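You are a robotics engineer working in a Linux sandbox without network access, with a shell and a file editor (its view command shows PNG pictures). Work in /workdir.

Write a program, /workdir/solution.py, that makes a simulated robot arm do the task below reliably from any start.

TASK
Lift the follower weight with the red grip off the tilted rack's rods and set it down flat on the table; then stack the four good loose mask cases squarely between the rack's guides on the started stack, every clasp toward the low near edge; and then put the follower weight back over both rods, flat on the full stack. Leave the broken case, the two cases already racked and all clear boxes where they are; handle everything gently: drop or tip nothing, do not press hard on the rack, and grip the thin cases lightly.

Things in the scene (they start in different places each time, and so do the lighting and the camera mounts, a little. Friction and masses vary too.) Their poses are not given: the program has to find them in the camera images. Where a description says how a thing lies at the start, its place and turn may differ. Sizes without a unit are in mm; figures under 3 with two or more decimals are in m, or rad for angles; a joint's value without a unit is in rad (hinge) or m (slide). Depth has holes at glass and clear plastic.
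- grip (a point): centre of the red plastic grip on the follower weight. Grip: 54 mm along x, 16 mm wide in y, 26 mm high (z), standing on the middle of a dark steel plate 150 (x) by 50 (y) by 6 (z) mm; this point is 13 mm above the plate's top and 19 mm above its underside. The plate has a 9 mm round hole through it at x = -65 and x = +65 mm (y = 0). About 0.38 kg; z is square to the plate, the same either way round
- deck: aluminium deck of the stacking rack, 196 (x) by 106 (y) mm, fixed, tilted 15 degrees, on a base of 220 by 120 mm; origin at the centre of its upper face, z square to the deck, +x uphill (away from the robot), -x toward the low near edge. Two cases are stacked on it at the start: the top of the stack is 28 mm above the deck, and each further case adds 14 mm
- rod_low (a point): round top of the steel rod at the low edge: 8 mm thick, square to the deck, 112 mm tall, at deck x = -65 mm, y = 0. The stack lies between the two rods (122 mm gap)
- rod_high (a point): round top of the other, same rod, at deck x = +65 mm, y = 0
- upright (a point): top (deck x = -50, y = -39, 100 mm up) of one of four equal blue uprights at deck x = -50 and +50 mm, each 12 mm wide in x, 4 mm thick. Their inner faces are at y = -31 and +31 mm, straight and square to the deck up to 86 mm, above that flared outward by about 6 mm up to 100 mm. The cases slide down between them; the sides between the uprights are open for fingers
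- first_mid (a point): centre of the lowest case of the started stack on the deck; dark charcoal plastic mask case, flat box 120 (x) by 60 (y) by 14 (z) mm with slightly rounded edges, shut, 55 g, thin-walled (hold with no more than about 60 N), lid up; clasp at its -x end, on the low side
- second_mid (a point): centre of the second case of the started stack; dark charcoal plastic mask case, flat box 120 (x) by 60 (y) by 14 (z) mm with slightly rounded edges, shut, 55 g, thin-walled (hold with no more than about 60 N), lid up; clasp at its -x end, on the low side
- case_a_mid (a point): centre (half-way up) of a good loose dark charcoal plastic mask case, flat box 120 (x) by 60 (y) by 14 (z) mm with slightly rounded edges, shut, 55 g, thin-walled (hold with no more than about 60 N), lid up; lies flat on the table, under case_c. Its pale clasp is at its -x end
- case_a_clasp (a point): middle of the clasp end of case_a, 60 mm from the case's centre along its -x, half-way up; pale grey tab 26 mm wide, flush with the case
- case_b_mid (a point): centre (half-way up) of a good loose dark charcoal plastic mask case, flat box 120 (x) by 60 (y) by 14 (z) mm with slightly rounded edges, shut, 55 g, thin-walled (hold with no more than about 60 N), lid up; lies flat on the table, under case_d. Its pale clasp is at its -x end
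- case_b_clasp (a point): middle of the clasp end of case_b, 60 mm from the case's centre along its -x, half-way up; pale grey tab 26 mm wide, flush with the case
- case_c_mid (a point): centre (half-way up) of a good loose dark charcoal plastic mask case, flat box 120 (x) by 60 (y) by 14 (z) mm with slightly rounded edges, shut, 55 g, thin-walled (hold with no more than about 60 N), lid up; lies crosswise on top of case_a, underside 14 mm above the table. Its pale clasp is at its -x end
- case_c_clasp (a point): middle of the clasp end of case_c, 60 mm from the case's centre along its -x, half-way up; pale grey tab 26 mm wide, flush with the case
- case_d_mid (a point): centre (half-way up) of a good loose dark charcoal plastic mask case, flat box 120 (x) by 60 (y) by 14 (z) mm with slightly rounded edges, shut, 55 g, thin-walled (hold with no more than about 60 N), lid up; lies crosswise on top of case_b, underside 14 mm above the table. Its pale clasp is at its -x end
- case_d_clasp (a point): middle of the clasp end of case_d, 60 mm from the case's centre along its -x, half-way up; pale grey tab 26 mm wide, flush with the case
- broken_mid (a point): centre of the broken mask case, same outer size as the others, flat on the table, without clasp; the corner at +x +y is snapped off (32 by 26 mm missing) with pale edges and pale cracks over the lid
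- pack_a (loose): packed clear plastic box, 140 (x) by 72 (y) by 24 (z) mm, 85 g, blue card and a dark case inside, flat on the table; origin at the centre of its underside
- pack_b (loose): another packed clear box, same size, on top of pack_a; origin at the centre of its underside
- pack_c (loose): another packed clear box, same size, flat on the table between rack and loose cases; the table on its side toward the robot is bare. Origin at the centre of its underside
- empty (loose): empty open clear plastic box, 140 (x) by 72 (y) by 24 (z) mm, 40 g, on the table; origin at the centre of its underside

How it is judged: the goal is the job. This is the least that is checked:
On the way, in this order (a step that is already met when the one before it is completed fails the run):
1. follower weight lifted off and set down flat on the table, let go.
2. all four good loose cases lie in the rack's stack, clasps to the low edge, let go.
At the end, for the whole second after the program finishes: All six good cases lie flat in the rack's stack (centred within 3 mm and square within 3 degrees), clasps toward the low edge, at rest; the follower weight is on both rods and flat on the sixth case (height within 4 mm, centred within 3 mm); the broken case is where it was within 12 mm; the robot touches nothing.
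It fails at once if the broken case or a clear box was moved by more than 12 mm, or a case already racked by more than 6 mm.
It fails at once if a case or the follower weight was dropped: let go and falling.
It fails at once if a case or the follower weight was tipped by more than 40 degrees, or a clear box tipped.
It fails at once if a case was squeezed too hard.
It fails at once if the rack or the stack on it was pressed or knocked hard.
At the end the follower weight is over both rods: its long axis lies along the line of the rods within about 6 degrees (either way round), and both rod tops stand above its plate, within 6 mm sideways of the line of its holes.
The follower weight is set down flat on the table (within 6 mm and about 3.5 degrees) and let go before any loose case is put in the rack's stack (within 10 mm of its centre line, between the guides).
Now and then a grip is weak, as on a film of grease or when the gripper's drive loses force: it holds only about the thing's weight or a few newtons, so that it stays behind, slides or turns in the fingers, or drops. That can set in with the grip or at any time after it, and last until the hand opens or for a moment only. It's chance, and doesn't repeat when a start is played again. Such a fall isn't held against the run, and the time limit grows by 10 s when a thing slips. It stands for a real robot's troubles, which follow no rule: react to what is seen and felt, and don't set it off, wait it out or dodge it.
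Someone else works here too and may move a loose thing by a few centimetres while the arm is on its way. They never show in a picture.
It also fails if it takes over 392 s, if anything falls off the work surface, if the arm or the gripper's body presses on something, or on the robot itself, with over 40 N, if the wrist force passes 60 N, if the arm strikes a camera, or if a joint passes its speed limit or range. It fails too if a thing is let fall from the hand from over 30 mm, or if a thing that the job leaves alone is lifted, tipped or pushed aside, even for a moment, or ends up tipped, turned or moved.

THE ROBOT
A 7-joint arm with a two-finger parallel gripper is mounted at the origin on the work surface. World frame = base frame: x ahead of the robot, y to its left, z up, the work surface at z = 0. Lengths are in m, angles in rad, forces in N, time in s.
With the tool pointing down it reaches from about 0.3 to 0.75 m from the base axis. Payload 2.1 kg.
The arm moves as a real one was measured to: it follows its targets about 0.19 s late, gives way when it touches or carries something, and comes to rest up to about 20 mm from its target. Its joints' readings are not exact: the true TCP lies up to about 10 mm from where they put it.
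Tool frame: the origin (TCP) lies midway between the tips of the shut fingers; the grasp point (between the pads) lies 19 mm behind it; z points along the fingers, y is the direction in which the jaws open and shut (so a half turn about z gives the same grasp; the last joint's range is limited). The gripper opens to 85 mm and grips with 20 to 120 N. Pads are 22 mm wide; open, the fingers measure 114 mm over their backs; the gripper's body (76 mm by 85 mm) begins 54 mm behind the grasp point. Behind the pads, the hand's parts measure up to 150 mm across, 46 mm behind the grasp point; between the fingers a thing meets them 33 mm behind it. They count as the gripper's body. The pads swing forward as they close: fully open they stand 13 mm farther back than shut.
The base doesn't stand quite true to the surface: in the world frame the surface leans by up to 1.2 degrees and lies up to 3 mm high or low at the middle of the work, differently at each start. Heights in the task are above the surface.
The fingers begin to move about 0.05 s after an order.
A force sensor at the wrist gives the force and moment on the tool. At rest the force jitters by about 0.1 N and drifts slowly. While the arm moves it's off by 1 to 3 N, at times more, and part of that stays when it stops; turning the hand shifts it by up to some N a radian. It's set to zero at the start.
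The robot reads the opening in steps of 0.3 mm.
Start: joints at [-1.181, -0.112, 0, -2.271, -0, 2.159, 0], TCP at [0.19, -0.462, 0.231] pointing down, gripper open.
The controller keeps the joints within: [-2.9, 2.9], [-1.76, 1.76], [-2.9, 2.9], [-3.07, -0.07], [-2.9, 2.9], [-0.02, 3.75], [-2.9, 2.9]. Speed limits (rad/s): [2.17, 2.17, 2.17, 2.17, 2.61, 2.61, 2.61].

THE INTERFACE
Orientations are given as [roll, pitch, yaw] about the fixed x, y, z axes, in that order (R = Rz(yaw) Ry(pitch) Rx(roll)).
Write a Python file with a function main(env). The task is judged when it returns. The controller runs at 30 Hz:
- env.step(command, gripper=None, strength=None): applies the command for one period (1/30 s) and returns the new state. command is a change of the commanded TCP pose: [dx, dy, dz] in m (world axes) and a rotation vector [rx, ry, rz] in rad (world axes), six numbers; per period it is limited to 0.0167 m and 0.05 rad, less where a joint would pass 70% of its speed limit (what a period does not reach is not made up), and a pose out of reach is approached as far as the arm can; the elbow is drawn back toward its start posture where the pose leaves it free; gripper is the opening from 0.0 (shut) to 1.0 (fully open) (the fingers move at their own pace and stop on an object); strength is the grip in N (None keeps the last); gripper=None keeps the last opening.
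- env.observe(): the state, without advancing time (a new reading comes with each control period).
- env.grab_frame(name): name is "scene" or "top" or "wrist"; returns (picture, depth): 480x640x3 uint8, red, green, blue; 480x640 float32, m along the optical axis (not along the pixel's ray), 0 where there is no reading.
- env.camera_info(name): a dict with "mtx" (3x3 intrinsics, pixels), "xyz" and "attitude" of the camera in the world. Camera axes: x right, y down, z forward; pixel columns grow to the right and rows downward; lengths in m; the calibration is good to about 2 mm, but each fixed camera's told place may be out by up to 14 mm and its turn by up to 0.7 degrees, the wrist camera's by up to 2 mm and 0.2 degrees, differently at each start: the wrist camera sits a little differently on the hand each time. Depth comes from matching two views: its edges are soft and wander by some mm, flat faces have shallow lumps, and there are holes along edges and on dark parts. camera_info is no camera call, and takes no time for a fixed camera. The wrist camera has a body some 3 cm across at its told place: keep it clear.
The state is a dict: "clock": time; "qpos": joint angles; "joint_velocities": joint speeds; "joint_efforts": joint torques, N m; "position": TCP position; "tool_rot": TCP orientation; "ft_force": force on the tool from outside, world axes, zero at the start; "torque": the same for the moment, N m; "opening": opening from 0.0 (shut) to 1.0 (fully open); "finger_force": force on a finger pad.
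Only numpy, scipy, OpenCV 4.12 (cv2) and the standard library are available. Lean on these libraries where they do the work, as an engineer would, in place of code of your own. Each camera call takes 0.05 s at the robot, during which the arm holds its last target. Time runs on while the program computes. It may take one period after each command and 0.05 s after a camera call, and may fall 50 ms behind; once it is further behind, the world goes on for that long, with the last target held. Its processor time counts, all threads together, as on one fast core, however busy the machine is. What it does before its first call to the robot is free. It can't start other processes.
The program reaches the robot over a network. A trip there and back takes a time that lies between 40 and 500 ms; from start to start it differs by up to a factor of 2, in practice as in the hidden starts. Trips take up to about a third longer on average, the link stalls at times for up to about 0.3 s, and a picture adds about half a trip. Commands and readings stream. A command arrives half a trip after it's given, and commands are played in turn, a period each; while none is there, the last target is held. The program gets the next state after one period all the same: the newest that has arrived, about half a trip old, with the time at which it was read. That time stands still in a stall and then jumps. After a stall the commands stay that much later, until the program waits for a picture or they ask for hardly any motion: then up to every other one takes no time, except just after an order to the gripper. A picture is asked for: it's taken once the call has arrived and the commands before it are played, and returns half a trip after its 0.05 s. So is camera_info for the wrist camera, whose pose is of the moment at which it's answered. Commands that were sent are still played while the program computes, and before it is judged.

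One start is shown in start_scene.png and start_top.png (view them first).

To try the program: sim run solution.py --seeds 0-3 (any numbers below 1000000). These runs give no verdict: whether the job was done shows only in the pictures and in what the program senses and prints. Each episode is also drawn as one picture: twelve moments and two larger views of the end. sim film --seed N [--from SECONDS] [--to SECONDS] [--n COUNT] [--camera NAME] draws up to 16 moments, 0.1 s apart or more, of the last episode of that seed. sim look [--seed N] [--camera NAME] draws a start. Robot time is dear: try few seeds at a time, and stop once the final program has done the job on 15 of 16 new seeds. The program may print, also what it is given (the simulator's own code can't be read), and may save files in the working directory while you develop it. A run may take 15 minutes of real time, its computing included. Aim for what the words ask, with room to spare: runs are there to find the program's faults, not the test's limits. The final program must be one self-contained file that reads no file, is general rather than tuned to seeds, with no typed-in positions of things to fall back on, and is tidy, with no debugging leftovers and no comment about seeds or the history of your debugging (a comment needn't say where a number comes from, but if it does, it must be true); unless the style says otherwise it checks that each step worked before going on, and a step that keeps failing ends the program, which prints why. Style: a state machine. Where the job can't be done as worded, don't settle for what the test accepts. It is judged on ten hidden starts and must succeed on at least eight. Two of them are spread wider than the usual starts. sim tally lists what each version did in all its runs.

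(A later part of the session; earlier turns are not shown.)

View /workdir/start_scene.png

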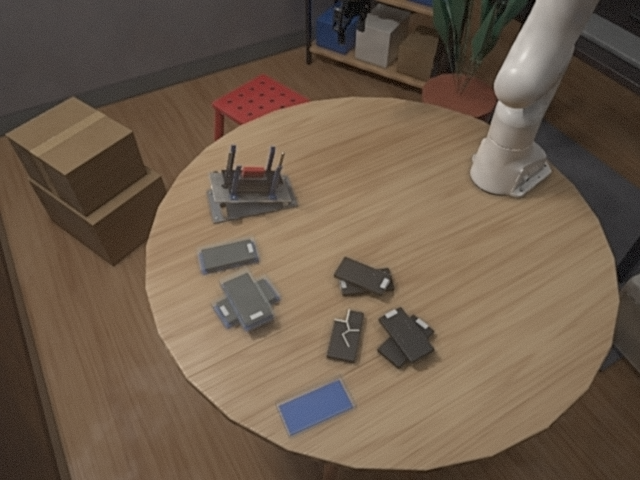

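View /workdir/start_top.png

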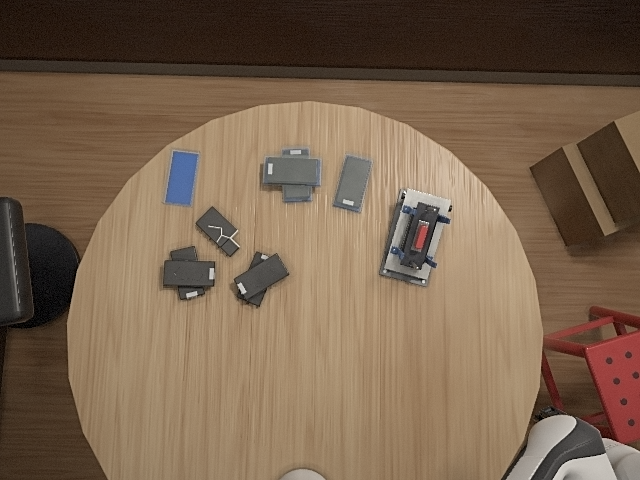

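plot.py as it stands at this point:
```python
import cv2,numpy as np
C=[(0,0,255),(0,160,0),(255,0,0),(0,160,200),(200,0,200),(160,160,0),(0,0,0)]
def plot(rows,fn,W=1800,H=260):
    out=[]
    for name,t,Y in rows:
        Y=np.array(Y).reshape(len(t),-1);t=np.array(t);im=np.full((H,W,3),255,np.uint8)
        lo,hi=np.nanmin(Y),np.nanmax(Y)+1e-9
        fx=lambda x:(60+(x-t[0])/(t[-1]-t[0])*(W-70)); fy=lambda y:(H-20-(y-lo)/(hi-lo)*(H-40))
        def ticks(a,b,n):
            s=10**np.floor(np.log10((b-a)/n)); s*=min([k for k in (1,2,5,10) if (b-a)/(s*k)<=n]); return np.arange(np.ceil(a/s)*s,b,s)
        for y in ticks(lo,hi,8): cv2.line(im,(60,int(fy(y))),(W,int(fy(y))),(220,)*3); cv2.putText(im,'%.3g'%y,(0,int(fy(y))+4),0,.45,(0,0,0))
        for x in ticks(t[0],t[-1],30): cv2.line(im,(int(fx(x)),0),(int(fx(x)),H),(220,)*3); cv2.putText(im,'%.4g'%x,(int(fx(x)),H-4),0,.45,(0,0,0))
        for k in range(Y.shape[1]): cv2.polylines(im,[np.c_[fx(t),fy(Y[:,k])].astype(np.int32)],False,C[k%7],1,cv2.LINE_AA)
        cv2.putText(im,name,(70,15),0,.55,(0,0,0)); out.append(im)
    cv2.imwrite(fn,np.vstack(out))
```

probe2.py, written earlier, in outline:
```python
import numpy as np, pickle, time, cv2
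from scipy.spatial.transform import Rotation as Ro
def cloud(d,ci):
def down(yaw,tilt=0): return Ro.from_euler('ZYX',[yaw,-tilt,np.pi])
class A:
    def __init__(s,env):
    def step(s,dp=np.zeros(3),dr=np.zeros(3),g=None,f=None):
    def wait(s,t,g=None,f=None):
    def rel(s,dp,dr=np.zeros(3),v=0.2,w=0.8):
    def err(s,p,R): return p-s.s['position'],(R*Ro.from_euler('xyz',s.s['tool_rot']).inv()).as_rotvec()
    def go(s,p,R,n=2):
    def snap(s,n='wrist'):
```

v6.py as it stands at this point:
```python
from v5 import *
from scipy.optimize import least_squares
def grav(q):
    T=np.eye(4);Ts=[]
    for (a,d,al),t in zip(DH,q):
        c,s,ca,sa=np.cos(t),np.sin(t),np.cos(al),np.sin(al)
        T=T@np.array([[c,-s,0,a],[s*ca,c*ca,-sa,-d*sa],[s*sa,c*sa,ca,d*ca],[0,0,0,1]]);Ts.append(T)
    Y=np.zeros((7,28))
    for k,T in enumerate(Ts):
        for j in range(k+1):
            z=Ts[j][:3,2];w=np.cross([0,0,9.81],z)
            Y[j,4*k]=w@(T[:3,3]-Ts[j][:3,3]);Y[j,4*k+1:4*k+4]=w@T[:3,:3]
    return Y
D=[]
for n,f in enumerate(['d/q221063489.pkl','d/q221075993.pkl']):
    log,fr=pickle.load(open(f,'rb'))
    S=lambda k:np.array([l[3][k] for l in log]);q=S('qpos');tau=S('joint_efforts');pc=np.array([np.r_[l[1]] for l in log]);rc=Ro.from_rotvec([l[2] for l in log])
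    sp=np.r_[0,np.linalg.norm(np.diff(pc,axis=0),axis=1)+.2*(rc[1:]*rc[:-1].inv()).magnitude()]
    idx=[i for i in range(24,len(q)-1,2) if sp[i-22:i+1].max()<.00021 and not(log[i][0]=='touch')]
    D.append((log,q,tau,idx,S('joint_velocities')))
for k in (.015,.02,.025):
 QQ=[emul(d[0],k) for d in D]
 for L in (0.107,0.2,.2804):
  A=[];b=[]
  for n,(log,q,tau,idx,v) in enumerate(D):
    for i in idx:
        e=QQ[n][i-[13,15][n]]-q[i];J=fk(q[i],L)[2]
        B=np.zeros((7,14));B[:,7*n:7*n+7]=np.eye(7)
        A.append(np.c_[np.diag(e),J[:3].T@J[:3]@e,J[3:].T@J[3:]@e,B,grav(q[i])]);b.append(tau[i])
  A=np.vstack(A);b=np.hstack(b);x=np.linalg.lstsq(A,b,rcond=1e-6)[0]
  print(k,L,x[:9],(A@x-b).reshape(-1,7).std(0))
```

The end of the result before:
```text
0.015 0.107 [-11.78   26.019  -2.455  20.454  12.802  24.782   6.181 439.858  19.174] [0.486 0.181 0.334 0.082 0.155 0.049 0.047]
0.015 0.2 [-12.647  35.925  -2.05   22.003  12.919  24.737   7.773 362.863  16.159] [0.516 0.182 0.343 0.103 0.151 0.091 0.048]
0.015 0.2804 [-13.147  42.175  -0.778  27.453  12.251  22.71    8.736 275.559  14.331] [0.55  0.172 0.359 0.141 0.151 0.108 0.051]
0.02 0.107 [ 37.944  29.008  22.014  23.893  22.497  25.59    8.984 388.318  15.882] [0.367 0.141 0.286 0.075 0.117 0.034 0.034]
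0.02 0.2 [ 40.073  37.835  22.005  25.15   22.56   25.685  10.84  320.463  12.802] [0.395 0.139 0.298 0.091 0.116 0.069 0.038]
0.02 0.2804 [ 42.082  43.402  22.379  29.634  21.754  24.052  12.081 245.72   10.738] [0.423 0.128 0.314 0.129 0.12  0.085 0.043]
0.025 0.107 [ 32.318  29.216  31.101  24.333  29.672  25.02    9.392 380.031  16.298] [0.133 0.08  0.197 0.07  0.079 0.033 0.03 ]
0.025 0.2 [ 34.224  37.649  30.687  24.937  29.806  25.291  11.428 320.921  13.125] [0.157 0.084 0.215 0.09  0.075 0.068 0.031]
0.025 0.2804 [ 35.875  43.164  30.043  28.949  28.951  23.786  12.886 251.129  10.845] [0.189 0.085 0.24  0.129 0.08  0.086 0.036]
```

```bash
cd /workdir; cat > v7.py <<'E'
exec(open('v6.py').read().split('for k in (.015')[0])
Kq=np.array([40,30,50,25,35,25,10.]);Kx=np.array([400]*3+[15]*3.__int__()) if 0 else np.array([400,400,400,15,15,15.])
def K(q): J=fk(q,.107)[2];return np.diag(Kq)+J.T@(Kx[:,None]*J)
for k in (.024,.026,.028,.03,.0333):
    QQ=[emul(d[0],k) for d in D];A=[];b=[]
    for n,(log,q,tau,idx,v) in enumerate(D):
        for i in idx:
            B=np.zeros((7,14));B[:,7*n:7*n+7]=np.eye(7)
            A.append(np.c_[B,grav(q[i])]);b.append(tau[i]-K(q[i])@(QQ[n][i-[13,15][n]]-q[i]))
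    A=np.vstack(A);b=np.hstack(b);x=np.linalg.lstsq(A,b,rcond=1e-6)[0];r=(A@x-b).reshape(-1,7).std(0);print(k,r)
    if k==.028: X=x
for n,(log,q,tau,idx,v) in enumerate(D):
    pd=np.array([tau[i]-grav(q[i])@X[14:]-X[7*n:7*n+7] for i in range(len(q))]);t=np.arange(len(q))/30
    vv=np.gradient(q,axis=0)*30
    m=t<62
    for j in range(7):
        a=pd[m&(vv[:,j]>.003)&(vv[:,j]<.06),j];b=pd[m&(vv[:,j]<-.003)&(vv[:,j]>-.06),j]
        print(n,j+1,np.percentile(a,[25,50,75]),np.percentile(b,[25,50,75]),'f',round((np.median(a)-np.median(b))/2,2),'b',round((np.median(a)+np.median(b))/2,2))
    plot([('j%d'%(j+1),t,np.c_[np.clip(pd[:,j],-2.5,2.5),np.tanh(vv[:,j]/.005)*.3]) for j in range(7)],'d/%s.png'%'ab'[n])
q=D[0][1][400];J=fk(q)[2];C=J@np.linalg.inv(K(q));print(C*1e3);print(C@J.T*1e3)
E
python3 v7.py
```

View /workdir/d/a.png

```text
  File "/workdir/v7.py", line 2
    Kq=np.array([40,30,50,25,35,25,10.]);Kx=np.array([400]*3+[15]*3.__int__()) if 0 else np.array([400,400,400,15,15,15.])
                                                                   ^
SyntaxError: invalid decimal literal
```

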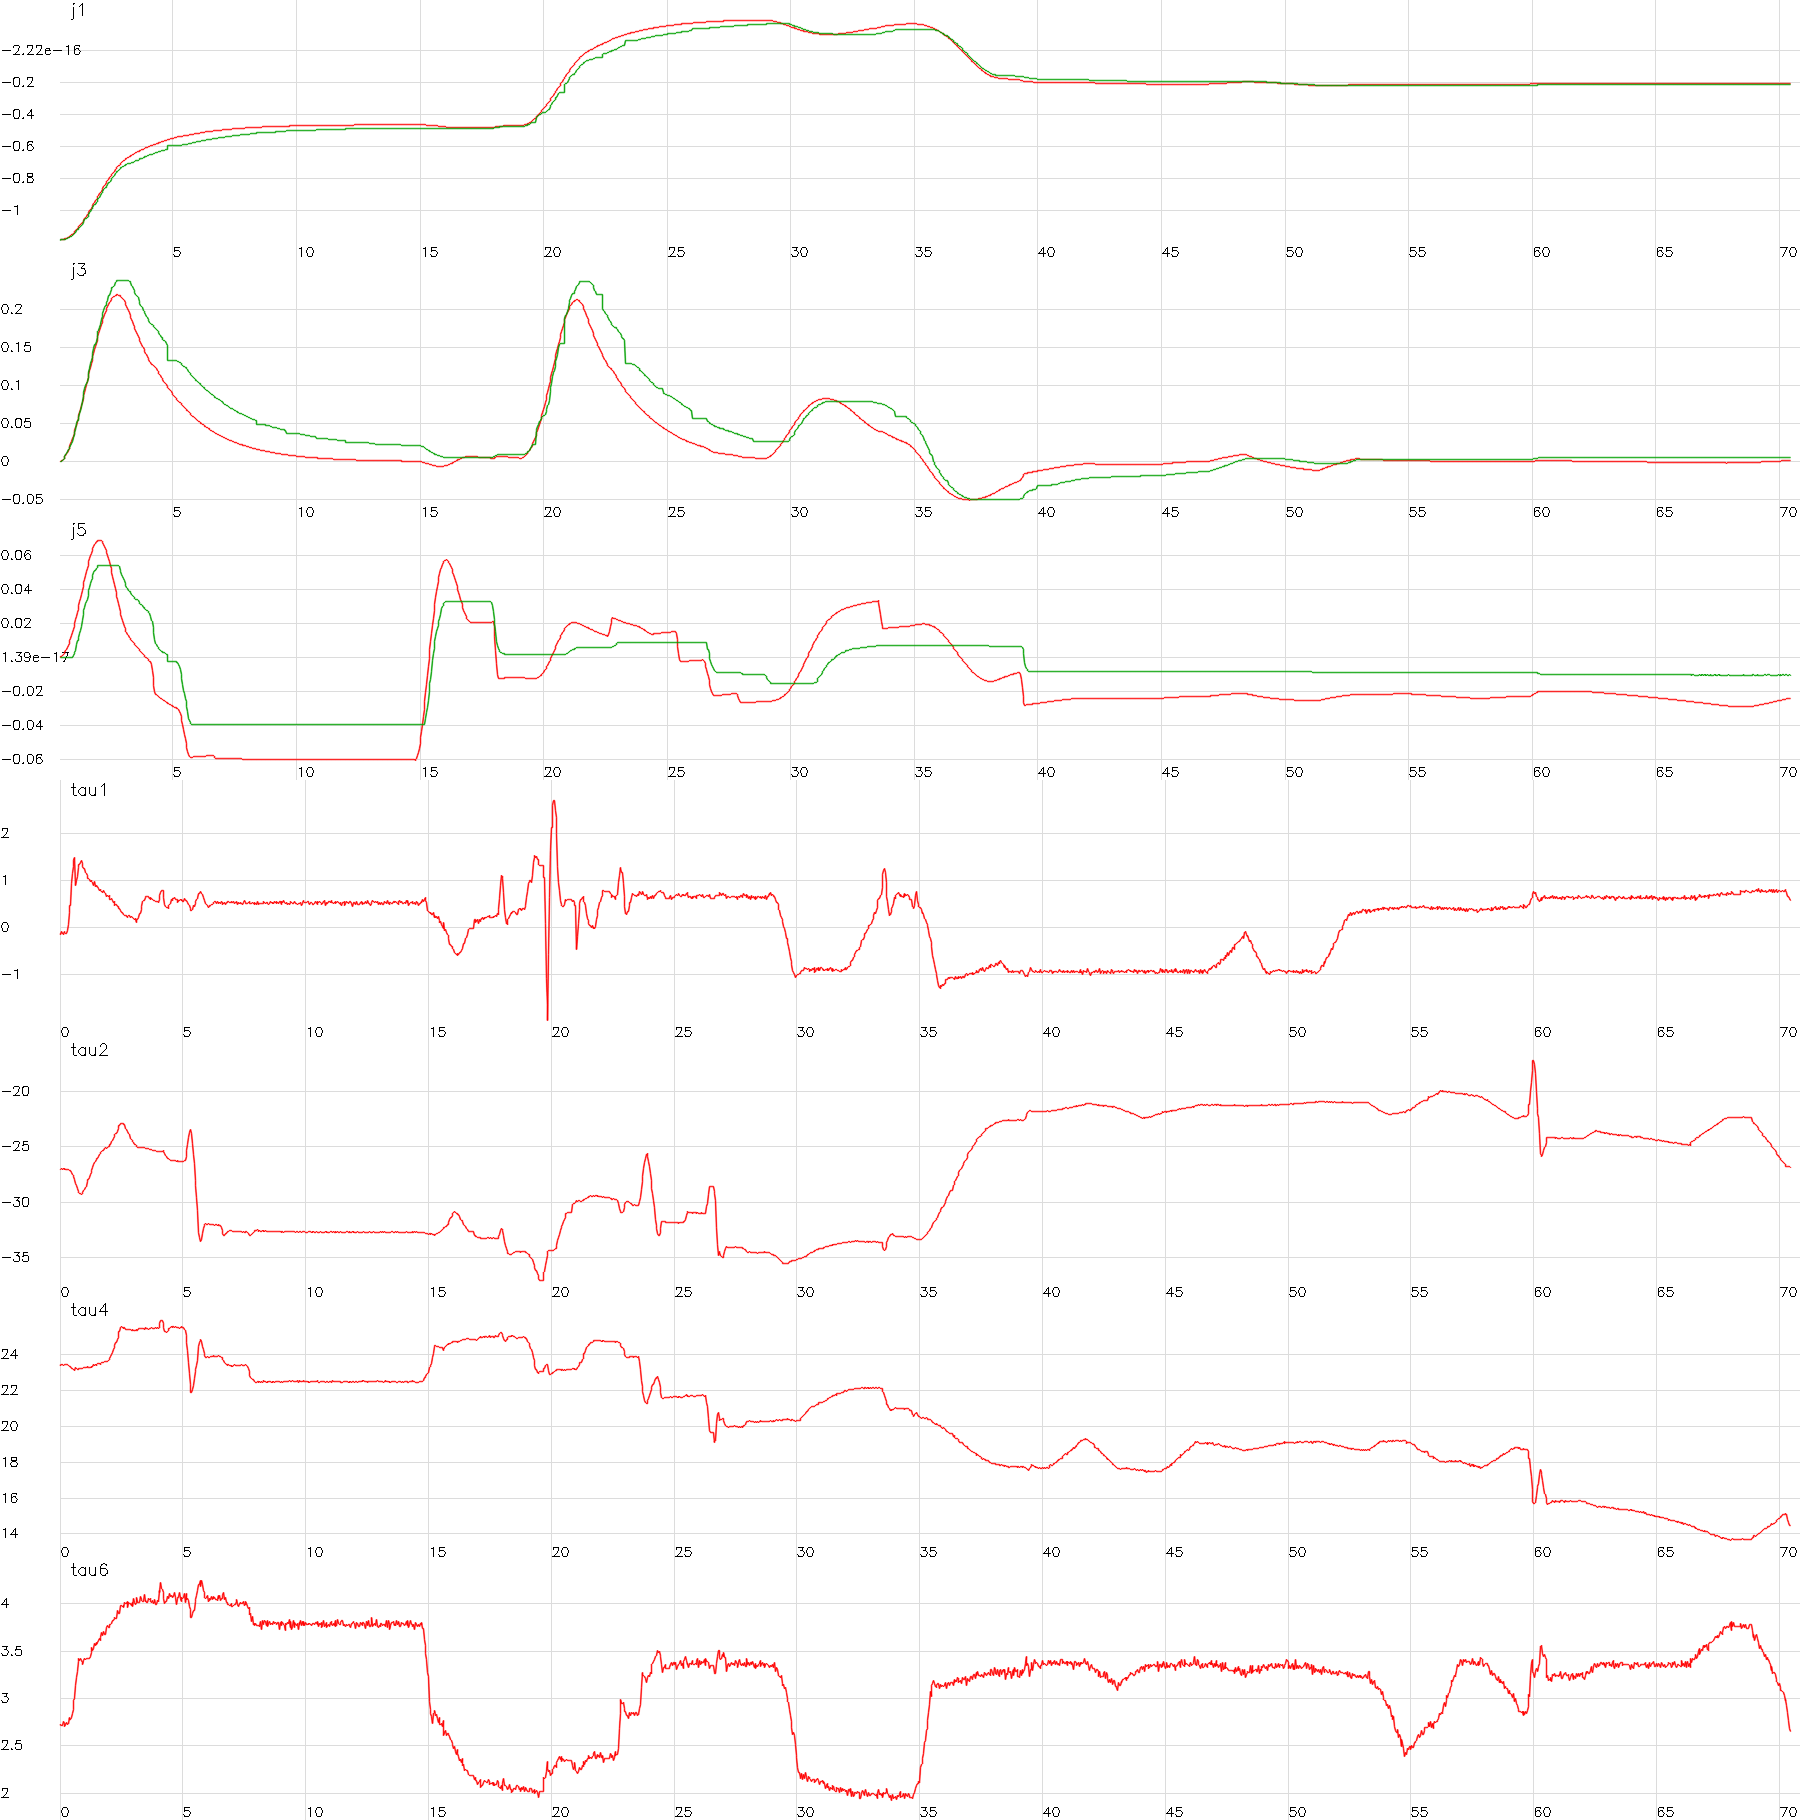

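```bash
cd /workdir; sed -i '2s/.*/Kq=np.array([40,30,50,25,35,25,10.]);Kx=np.array([400,400,400,15,15,15.])/' v7.py; python3 v7.py
```

```text
0.024 [0.166 0.09  0.272 0.079 0.091 0.035 0.03 ]
0.026 [0.214 0.105 0.278 0.077 0.075 0.034 0.029]
0.028 [0.301 0.127 0.316 0.076 0.07  0.034 0.029]
0.03 [0.39  0.149 0.37  0.076 0.075 0.035 0.031]
0.0333 [0.523 0.183 0.471 0.076 0.094 0.039 0.033]
0 1 [0.945 1.013 1.104] [-0.519 -0.499 -0.477] f 0.76 b 0.26
0 2 [-1.048 -0.652 -0.536] [-3.078 -2.995 -2.38 ] f 1.17 b -1.82
0 3 [0.536 0.725 0.786] [-1.232 -1.184 -1.032] f 0.95 b -0.23
0 4 [2.083 2.177 2.648] [0.344 0.417 0.644] f 0.88 b 1.3
0 5 [0.793 0.835 0.927] [-0.788 -0.751 -0.722] f 0.79 b 0.04
0 6 [0.906 0.931 0.971] [-0.346 -0.322 -0.298] f 0.63 b 0.3
0 7 [0.338 0.357 0.373] [-0.402 -0.382 -0.36 ] f 0.37 b -0.01
1 1 [0.668 0.837 0.933] [-0.783 -0.758 -0.736] f 0.8 b 0.04
1 2 [-1.182 -1.001 -0.602] [-3.528 -3.333 -2.475] f 1.17 b -2.17
1 3 [0.928 1.039 1.256] [-1.07  -0.893 -0.735] f 0.97 b 0.07
1 4 [2.371 2.405 2.552] [0.414 0.502 0.782] f 0.95 b 1.45
1 5 [0.924 0.961 0.982] [-0.721 -0.697 -0.671] f 0.83 b 0.13
1 6 [0.915 0.939 0.982] [-0.325 -0.304 -0.279] f 0.62 b 0.32
1 7 [0.311 0.339 0.36 ] [-0.412 -0.394 -0.378] f 0.37 b -0.03
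[[  1.009   2.221   0.833   3.21    0.962   3.486   0.548]
 [  2.043  -1.05    1.69   -1.616   2.062  -1.574   1.106]
 [ -0.003  -2.789  -0.002   1.292  -0.03   -0.127  -0.027]
 [  0.737   1.081   0.941   0.209  12.437  -8.241   3.593]
 [ -0.276   1.491  -0.393   0.511  -5.932 -18.257  -2.729]
 [  1.541   0.07    1.325  -0.052  -4.028   0.599 -34.87 ]]
[[  2.331   0.162   0.838  -1.108  -4.459   0.744]
 [  0.162   2.492  -0.437   2.512   1.11    1.196]
 [  0.838  -0.437   2.24   -1.854  -3.492   0.037]
 [ -1.108   2.512  -1.854  12.754   3.727 -10.627]
 [ -4.459   1.11   -3.492   3.727  19.687   5.556]
 [  0.744   1.196   0.037 -10.627   5.556  39.316]]
```

```bash
cd /workdir; cat > v8.py <<'E'
exec(open('v6.py').read().split('for k in (.015')[0])
Kq=np.array([40,30,50,25,35,25,10.]);Kx=np.array([400,400,400,15,15,15.])
def K(q): J=fk(q,.107)[2];return np.diag(Kq)+J.T@(Kx[:,None]*J)
for n,(log,q,tau,idx,v) in enumerate(D):
    Q=emul(log,.025);A=[];b=[]
    for i in idx:
        A.append(np.c_[np.eye(7),grav(q[i])]);b.append(tau[i]-K(q[i])@(Q[i-[13,15][n]]-q[i]))
    X=np.linalg.lstsq(np.vstack(A),np.hstack(b),rcond=1e-4)[0]
    vv=np.gradient(q,axis=0)*30;A=[];b=[];jj=[]
    for i in range(2,1850):
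        pd=tau[i]-grav(q[i])@X[7:]-X[:7];G=grav(q[i])
        for j in range(7):
            if (np.abs(vv[i-2:i+3,j])>.003).all() and np.abs(vv[i]).max()<.1:
                e=np.eye(7)[j];A.append(np.r_[e*np.sign(vv[i,j]),G[j,24:28]]);b.append(pd[j]);jj.append(j)
    A=np.array(A);b=np.array(b);r=least_squares(lambda x:A@x-b,np.zeros(11),loss='cauchy',f_scale=.08);print(r.x,[np.median(np.abs(r.fun[np.array(jj)==j])).round(3) for j in range(7)])
E
python3 v8.py
```

```text
[ 0.913  0.93   0.719  0.917  0.834  0.589  0.35   0.386  0.002 -0.014  0.05 ] [np.float64(0.134), np.float64(0.049), np.float64(0.105), np.float64(0.053), np.float64(0.021), np.float64(0.028), np.float64(0.019)]
[ 0.736  0.907  0.884  0.867  0.891  0.606  0.383  0.388 -0.002 -0.006  0.106] [np.float64(0.049), np.float64(0.086), np.float64(0.134), np.float64(0.067), np.float64(0.024), np.float64(0.022), np.float64(0.02)]
```

```bash
cd /workdir; cat > probe3.py <<'E'
import numpy as np, pickle, time, cv2
from scipy.spatial.transform import Rotation as Ro
DH=[(0,.333,0),(0,0,-np.pi/2),(0,.316,np.pi/2),(.0825,0,np.pi/2),(-.0825,.384,-np.pi/2),(0,0,np.pi/2),(.088,0,np.pi/2)]
def fk(q,L=0.2804):
    T=np.eye(4);Z=[];O=[]
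    for (a,d,al),t in zip(DH,q):
        c,s,ca,sa=np.cos(t),np.sin(t),np.cos(al),np.sin(al)
        T=T@np.array([[c,-s,0,a],[s*ca,c*ca,-sa,-d*sa],[s*sa,c*sa,ca,d*ca],[0,0,0,1]]);Z.append(T[:3,2]);O.append(T[:3,3])
    p=T[:3,3]+L*T[:3,2];Z=np.array(Z)
    return p,T[:3,:3],np.vstack([np.cross(Z,p-np.array(O)).T,Z.T])
Kq=np.array([40,30,50,25,35,25,10.]);Kx=np.array([400,400,400,15,15,15.]);FR=np.array([.77,.93,.9,.9,.84,.6,.37])
def down(yaw,tilt=0): return Ro.from_euler('ZYX',[yaw,-tilt,np.pi])
class A:
    def __init__(s,env):
        s.env=env; s.s=env.observe(); s.cp,R,_=fk([-1.181,-0.112,0,-2.271,0,2.159,0]); s.cR=Ro.from_matrix(R); s.p=s.cp-[0,0,.005]; s.R=s.cR; s.log=[]; s.tag=''; s.amp=0; s.a=0; s.per=6; s.n=0; s.sg=np.array([1,1,1,-1,-1,1,1])
    def step(s):
        q=s.s['qpos'];J=fk(q)[2];Jf=fk(q,.107)[2];K=np.diag(Kq)+Jf.T@(Kx[:,None]*Jf)
        s.a+=np.clip(s.amp-s.a,-.25,.25); s.n+=1
        tau=fk(q,.18)[2][2]*3.8+s.a*FR*s.sg*np.sin(2*np.pi*s.n/s.per+np.pi/2)
        o=J@np.linalg.solve(K,tau)
        dp=s.p+o[:3]-s.cp;dr=(Ro.from_rotvec(o[3:])*s.R*s.cR.inv()).as_rotvec()
        k=min(1,.016/max(1e-9,np.linalg.norm(dp)),.045/max(1e-9,np.linalg.norm(dr)));dp*=k;dr*=k
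        s.s=s.env.step(np.r_[dp,dr]); s.cp=s.cp+dp; s.cR=Ro.from_rotvec(dr)*s.cR
        s.log.append((s.tag,s.p.copy(),s.R.as_rotvec(),s.s,np.r_[dp,dr]))
    def wait(s,t):
        for i in range(int(t*30)): s.step()
    def go(s,p,R,v=0.2,w=0.8):
        dp=p-s.p;dr=(R*s.R.inv()).as_rotvec()
        n=int(30*max(0.2,1.5*np.linalg.norm(dp)/v,1.5*np.linalg.norm(dr)/w))
        t=np.linspace(0,1,n+1)
        for k in np.diff(3*t*t-2*t**3): s.p=s.p+dp*k;s.R=Ro.from_rotvec(dr*k)*s.R;s.step()
def main(env):
    a=A(env);R=down(-.3,.26);z=-R.as_matrix()[:,2];p=np.array([.5,-.25,.33])
    a.go(p,R)
    for per,amp in [(6,0),(6,1.1),(6,1.5),(6,1.9),(4,1.3),(4,1.7),(10,1.1),(10,1.4)]:
        a.per=per;a.amp=0;a.tag='%d %.1f'%(per,amp)
        a.go(p+[-.03,.03,.01],down(-.1,.1));a.go(p,R);a.wait(.4);a.amp=amp;a.wait(2);a.go(p-z*.05,R,v=.04);a.wait(1.2)
    pickle.dump(a.log,open('/workdir/d/r.pkl','wb'))
E
time sim run probe3.py --seeds 2
cat > v9.py <<'E'
import pickle,numpy as np
from plot import plot
from probe3 import *
log=pickle.load(open('d/r.pkl','rb'))[90:];S=lambda k:np.array([l[3][k] for l in log]);t=np.arange(len(log))/30
R=down(-.3,.26);p=np.array([.5,-.25,.33]);e=R.inv().apply(S('position')-p)*1e3;g=R.inv().apply(np.array([l[1] for l in log])-p)*1e3
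er=(R.inv()*Ro.from_euler('xyz',S('tool_rot'))).as_rotvec()*57.3
plot([('xy',t,np.clip(e[:,:2],-6,6)),('z',t,np.c_[e[:,2],g[:,2]]),('dz',t,np.clip(e[:,2]-g[:,2],-5,5)),('rot',t,np.clip(er,-2,2)),('tau1,5,7',t,np.clip(S('joint_efforts')[:,[0,4,6]],-2.5,2.5)),('F',t,S('ft_force')),('cmd',t,np.array([np.linalg.norm(l[4][3:]) for l in log]))],'d/a.png')
E
python3 v9.py
```

View /workdir/d/a.png

```text
seed 2: ran (56.26 s)
  peaks (forces smoothed over 0.04 s; joint_speed as a share of its limit): {'wrist_N': 1.7, 'joint_speed': 0.34}
seed 2 drawn, picture: /workdir/pics/film_9_2.png
1 run

real	2m45.681s
user	0m0.078s
sys	0m0.021s
```

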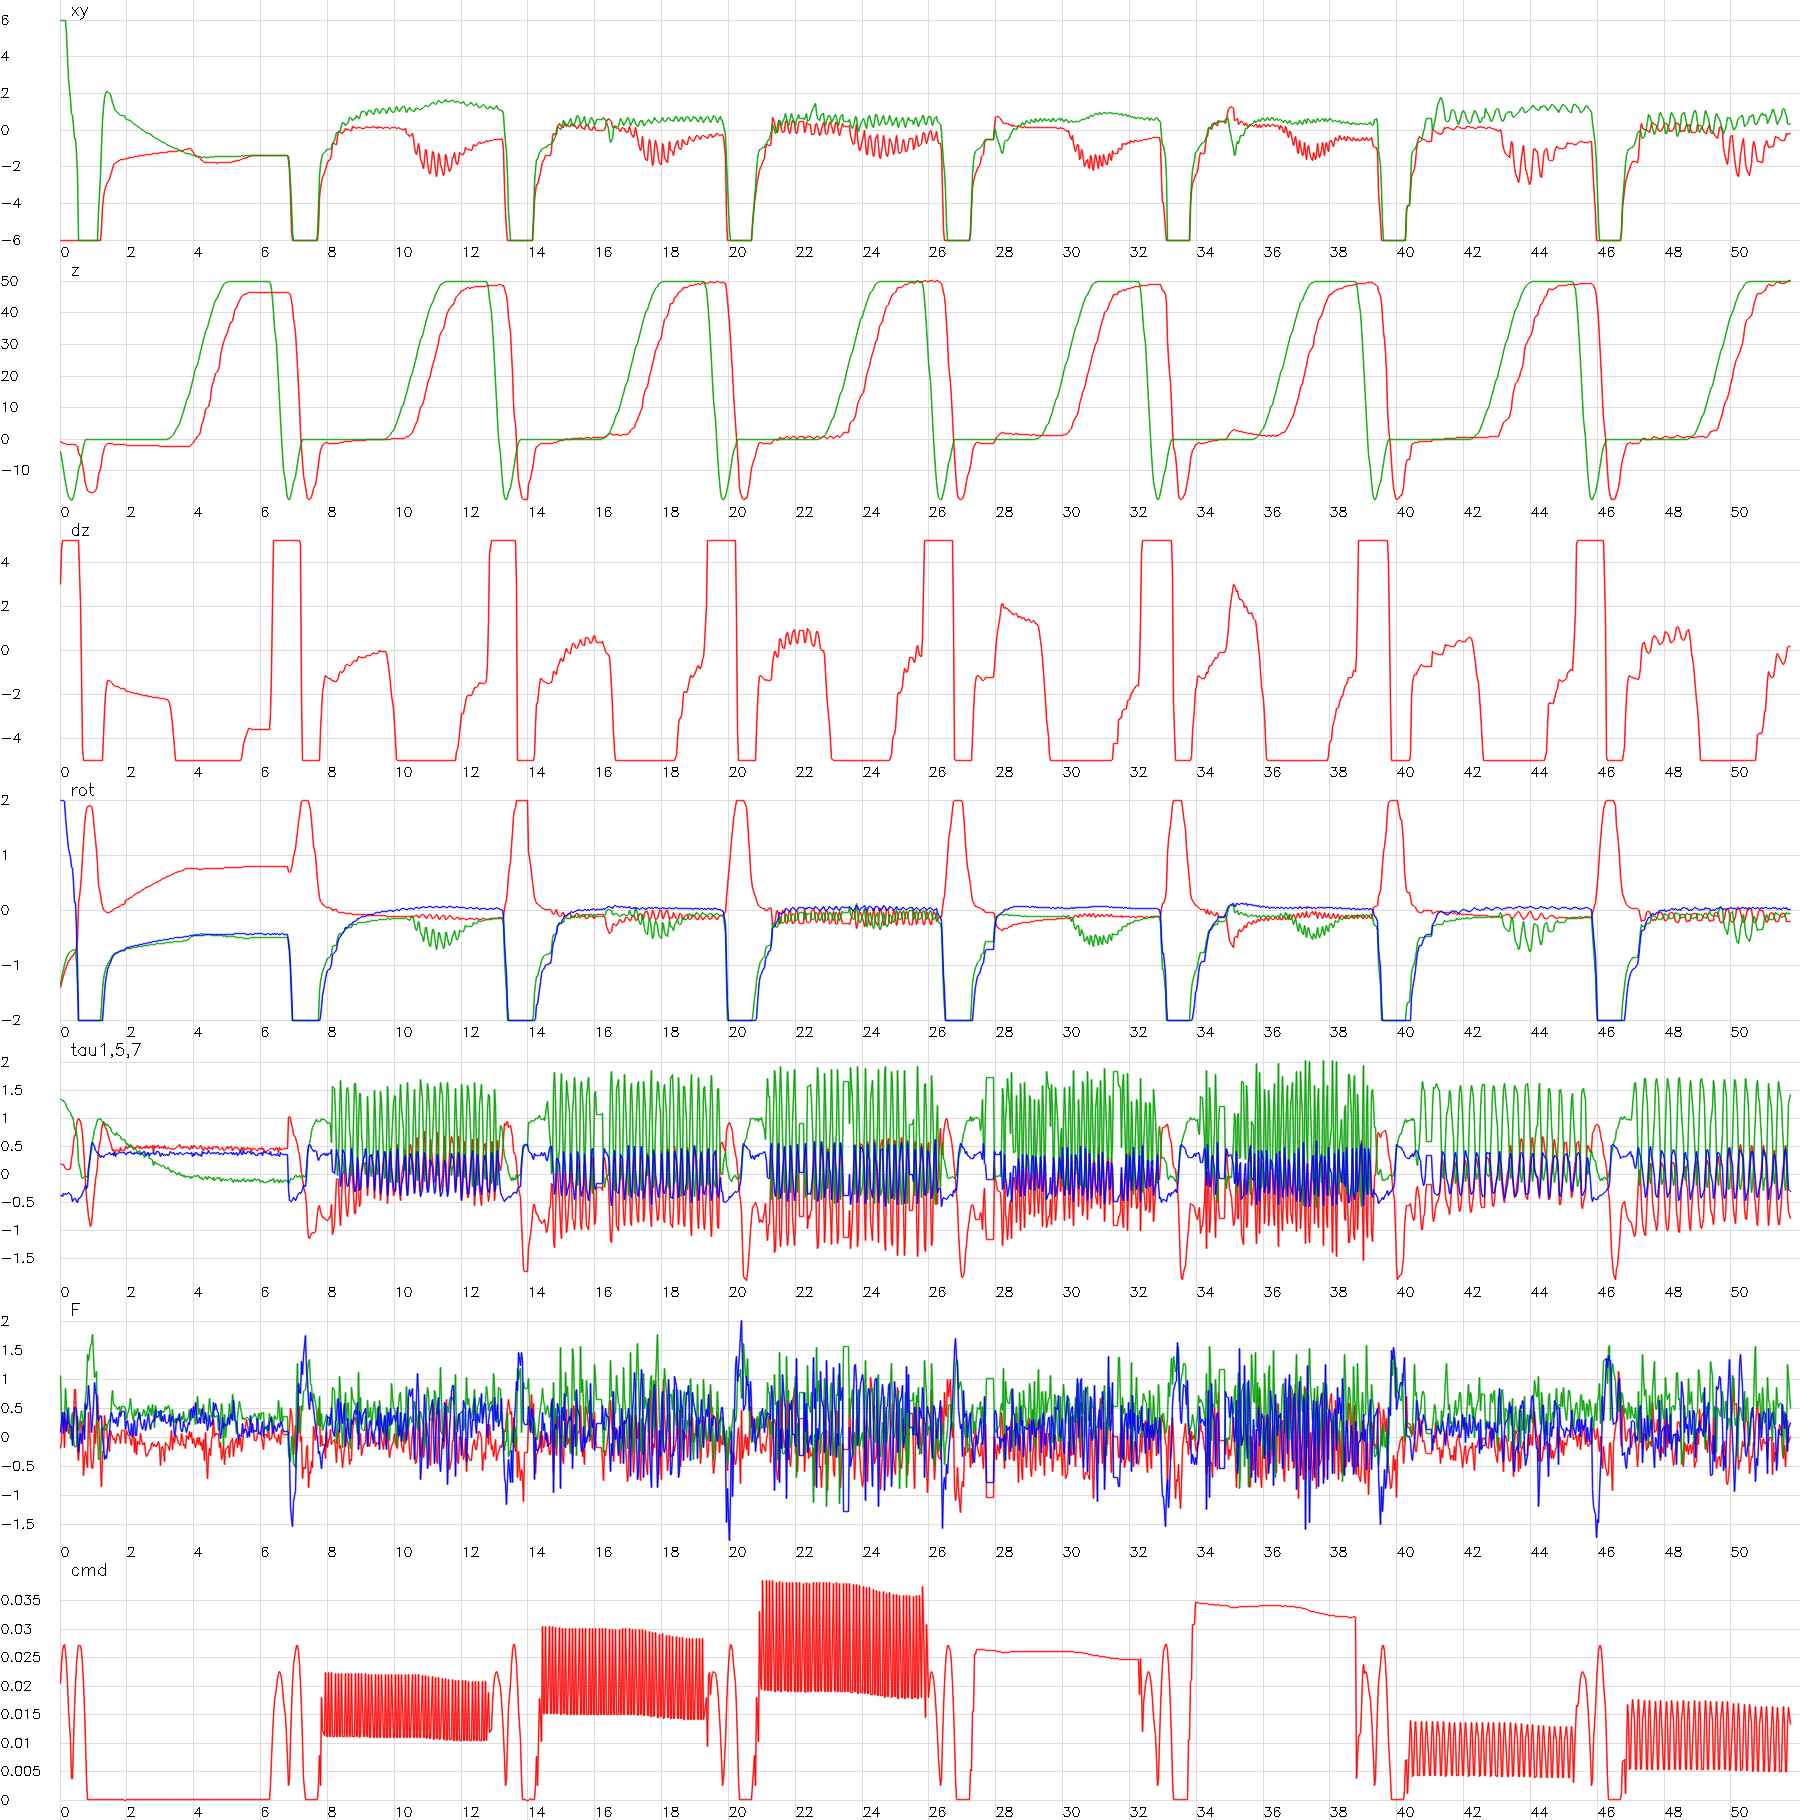

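```bash
cd /workdir; cat > v10.py <<'E'
import pickle,cv2,numpy as np
from probe2 import cloud
np.set_printoptions(precision=2,suppress=True,linewidth=170)
Z=[]
for f in ['d/q221063489.pkl','d/q221075993.pkl']:
  log,fr=pickle.load(open(f,'rb'))
  print('touch',min([l[3]['position'] for l in log],key=lambda p:p[2])*1e3)
  for t,im,d,ci,s in fr:
    P=cloud(d,ci)[d>0][::7];P=P[np.abs(P[:,2])<.03];m=np.abs(P[:,2]-np.median(P[:,2]))<.008
    for k in range(5):
        A=np.c_[P[:,:2]-[.38,-.08],np.ones(len(P))];x=np.linalg.lstsq(A[m],P[m,2],rcond=None)[0];r=A@x-P[:,2];m=np.abs(r)<2.5*r[m].std()
    c=P[m].mean(0);print(t,x*[57.3,57.3,1e3],'std',round(r[m].std()*1e3,2),c*1e3,ci['xyz'][2].round(3))
  Z.append(cv2.resize(fr[2][1][:,140:440,::-1],None,fx=3,fy=3,interpolation=cv2.INTER_CUBIC))
cv2.imwrite('d/a.png',np.hstack(Z))
cv2.imwrite('d/b.png',cv2.resize(fr[12][1][...,::-1],None,fx=2.5,fy=2.5,interpolation=cv2.INTER_CUBIC))
E
python3 v10.py
```

View /workdir/d/a.png

View /workdir/d/b.png

```text
touch [376.7  -78.51   4.18]
top [-0.21  0.75  7.3 ] std 2.68 [434.39   2.29   8.18] 1.257
rack0 [ 0.28 -0.69  2.54] std 0.76 [ 591.21 -279.45    5.98] 0.379
rack1 [ 0.35 -0.59  2.39] std 0.69 [ 592.45 -284.01    5.76] 0.313
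rack1 [ 0.35 -0.59  2.39] std 0.68 [ 592.7  -283.69    5.77] 0.313
open0.72 [ 0.35 -0.58  2.39] std 0.68 [ 585.61 -281.75    5.71] 0.313
open0.45 [ 0.35 -0.58  2.42] std 0.68 [ 585.15 -281.55    5.7 ] 0.313
open0.19 [ 0.36 -0.59  2.34] std 0.68 [ 586.58 -277.54    5.66] 0.313
open0.00 [ 0.35 -0.58  2.41] std 0.68 [ 588.04 -276.03    5.66] 0.313
open1.00 [ 0.36 -0.58  2.41] std 0.68 [ 592.25 -284.07    5.79] 0.313
rack2 [ 0.36 -0.79  0.92] std 0.72 [ 513.86 -220.61    3.69] 0.363
pile0 [ 1.01 -0.35  6.53] std 0.73 [525.58  93.51   8.02] 0.376
pile1 [ 0.99 -0.19  5.95] std 0.65 [496.57  96.73   7.36] 0.276
pile2 [ 0.97 -0.06  5.44] std 0.62 [482.22  93.19   6.97] 0.212
pile3 [1.05 0.02 5.08] std 0.65 [503.58  93.35   7.42] 0.275
bare [ 0.67 -0.24  4.74] std 0.61 [367.63 -76.02   4.58] 0.224
touch [ 0.71 -0.06  4.59] std 0.59 [345.25 -73.9    4.16] 0.168
touch [376.47 -78.57   5.96]
top [-1.14  0.52 -5.97] std 2.78 [411.73  14.25  -5.74] 1.272
rack0 [-0.58 -1.26  4.75] std 0.73 [ 622.04 -201.34    4.97] 0.364
rack1 [-0.52 -1.21  4.58] std 0.66 [ 613.67 -205.13    5.09] 0.297
rack1 [-0.51 -1.21  4.57] std 0.67 [ 613.51 -205.22    5.12] 0.297
open0.72 [-0.52 -1.22  4.56] std 0.67 [ 606.07 -211.83    5.32] 0.297
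open0.45 [-0.51 -1.2   4.6 ] std 0.68 [ 596.56 -212.84    5.45] 0.297
open0.19 [-0.5  -1.2   4.54] std 0.67 [ 593.98 -212.12    5.44] 0.297
open0.00 [-0.51 -1.21  4.58] std 0.66 [ 591.14 -211.49    5.47] 0.297
open1.00 [-0.51 -1.2   4.57] std 0.67 [ 613.25 -205.65    5.13] 0.297
rack2 [-0.51 -1.32  3.94] std 0.71 [ 498.2  -177.03    5.12] 0.347
pile0 [ 0.56 -0.56  9.1 ] std 0.73 [526.03 369.93   6.08] 0.365
pile1 [ 0.44 -0.41  7.89] std 0.64 [506.49 394.73   5.45] 0.264
pile2 [ 0.36 -0.3   7.11] std 0.61 [479.11 395.66   5.23] 0.208
pile3 [ 0.38 -0.33  7.17] std 0.64 [507.93 384.89   5.37] 0.267
bare [-0.24 -0.84  6.45] std 0.61 [367.08 -76.99   6.46] 0.226
touch [-0.2  -0.66  6.27] std 0.59 [344.44 -72.77   6.31] 0.168
```

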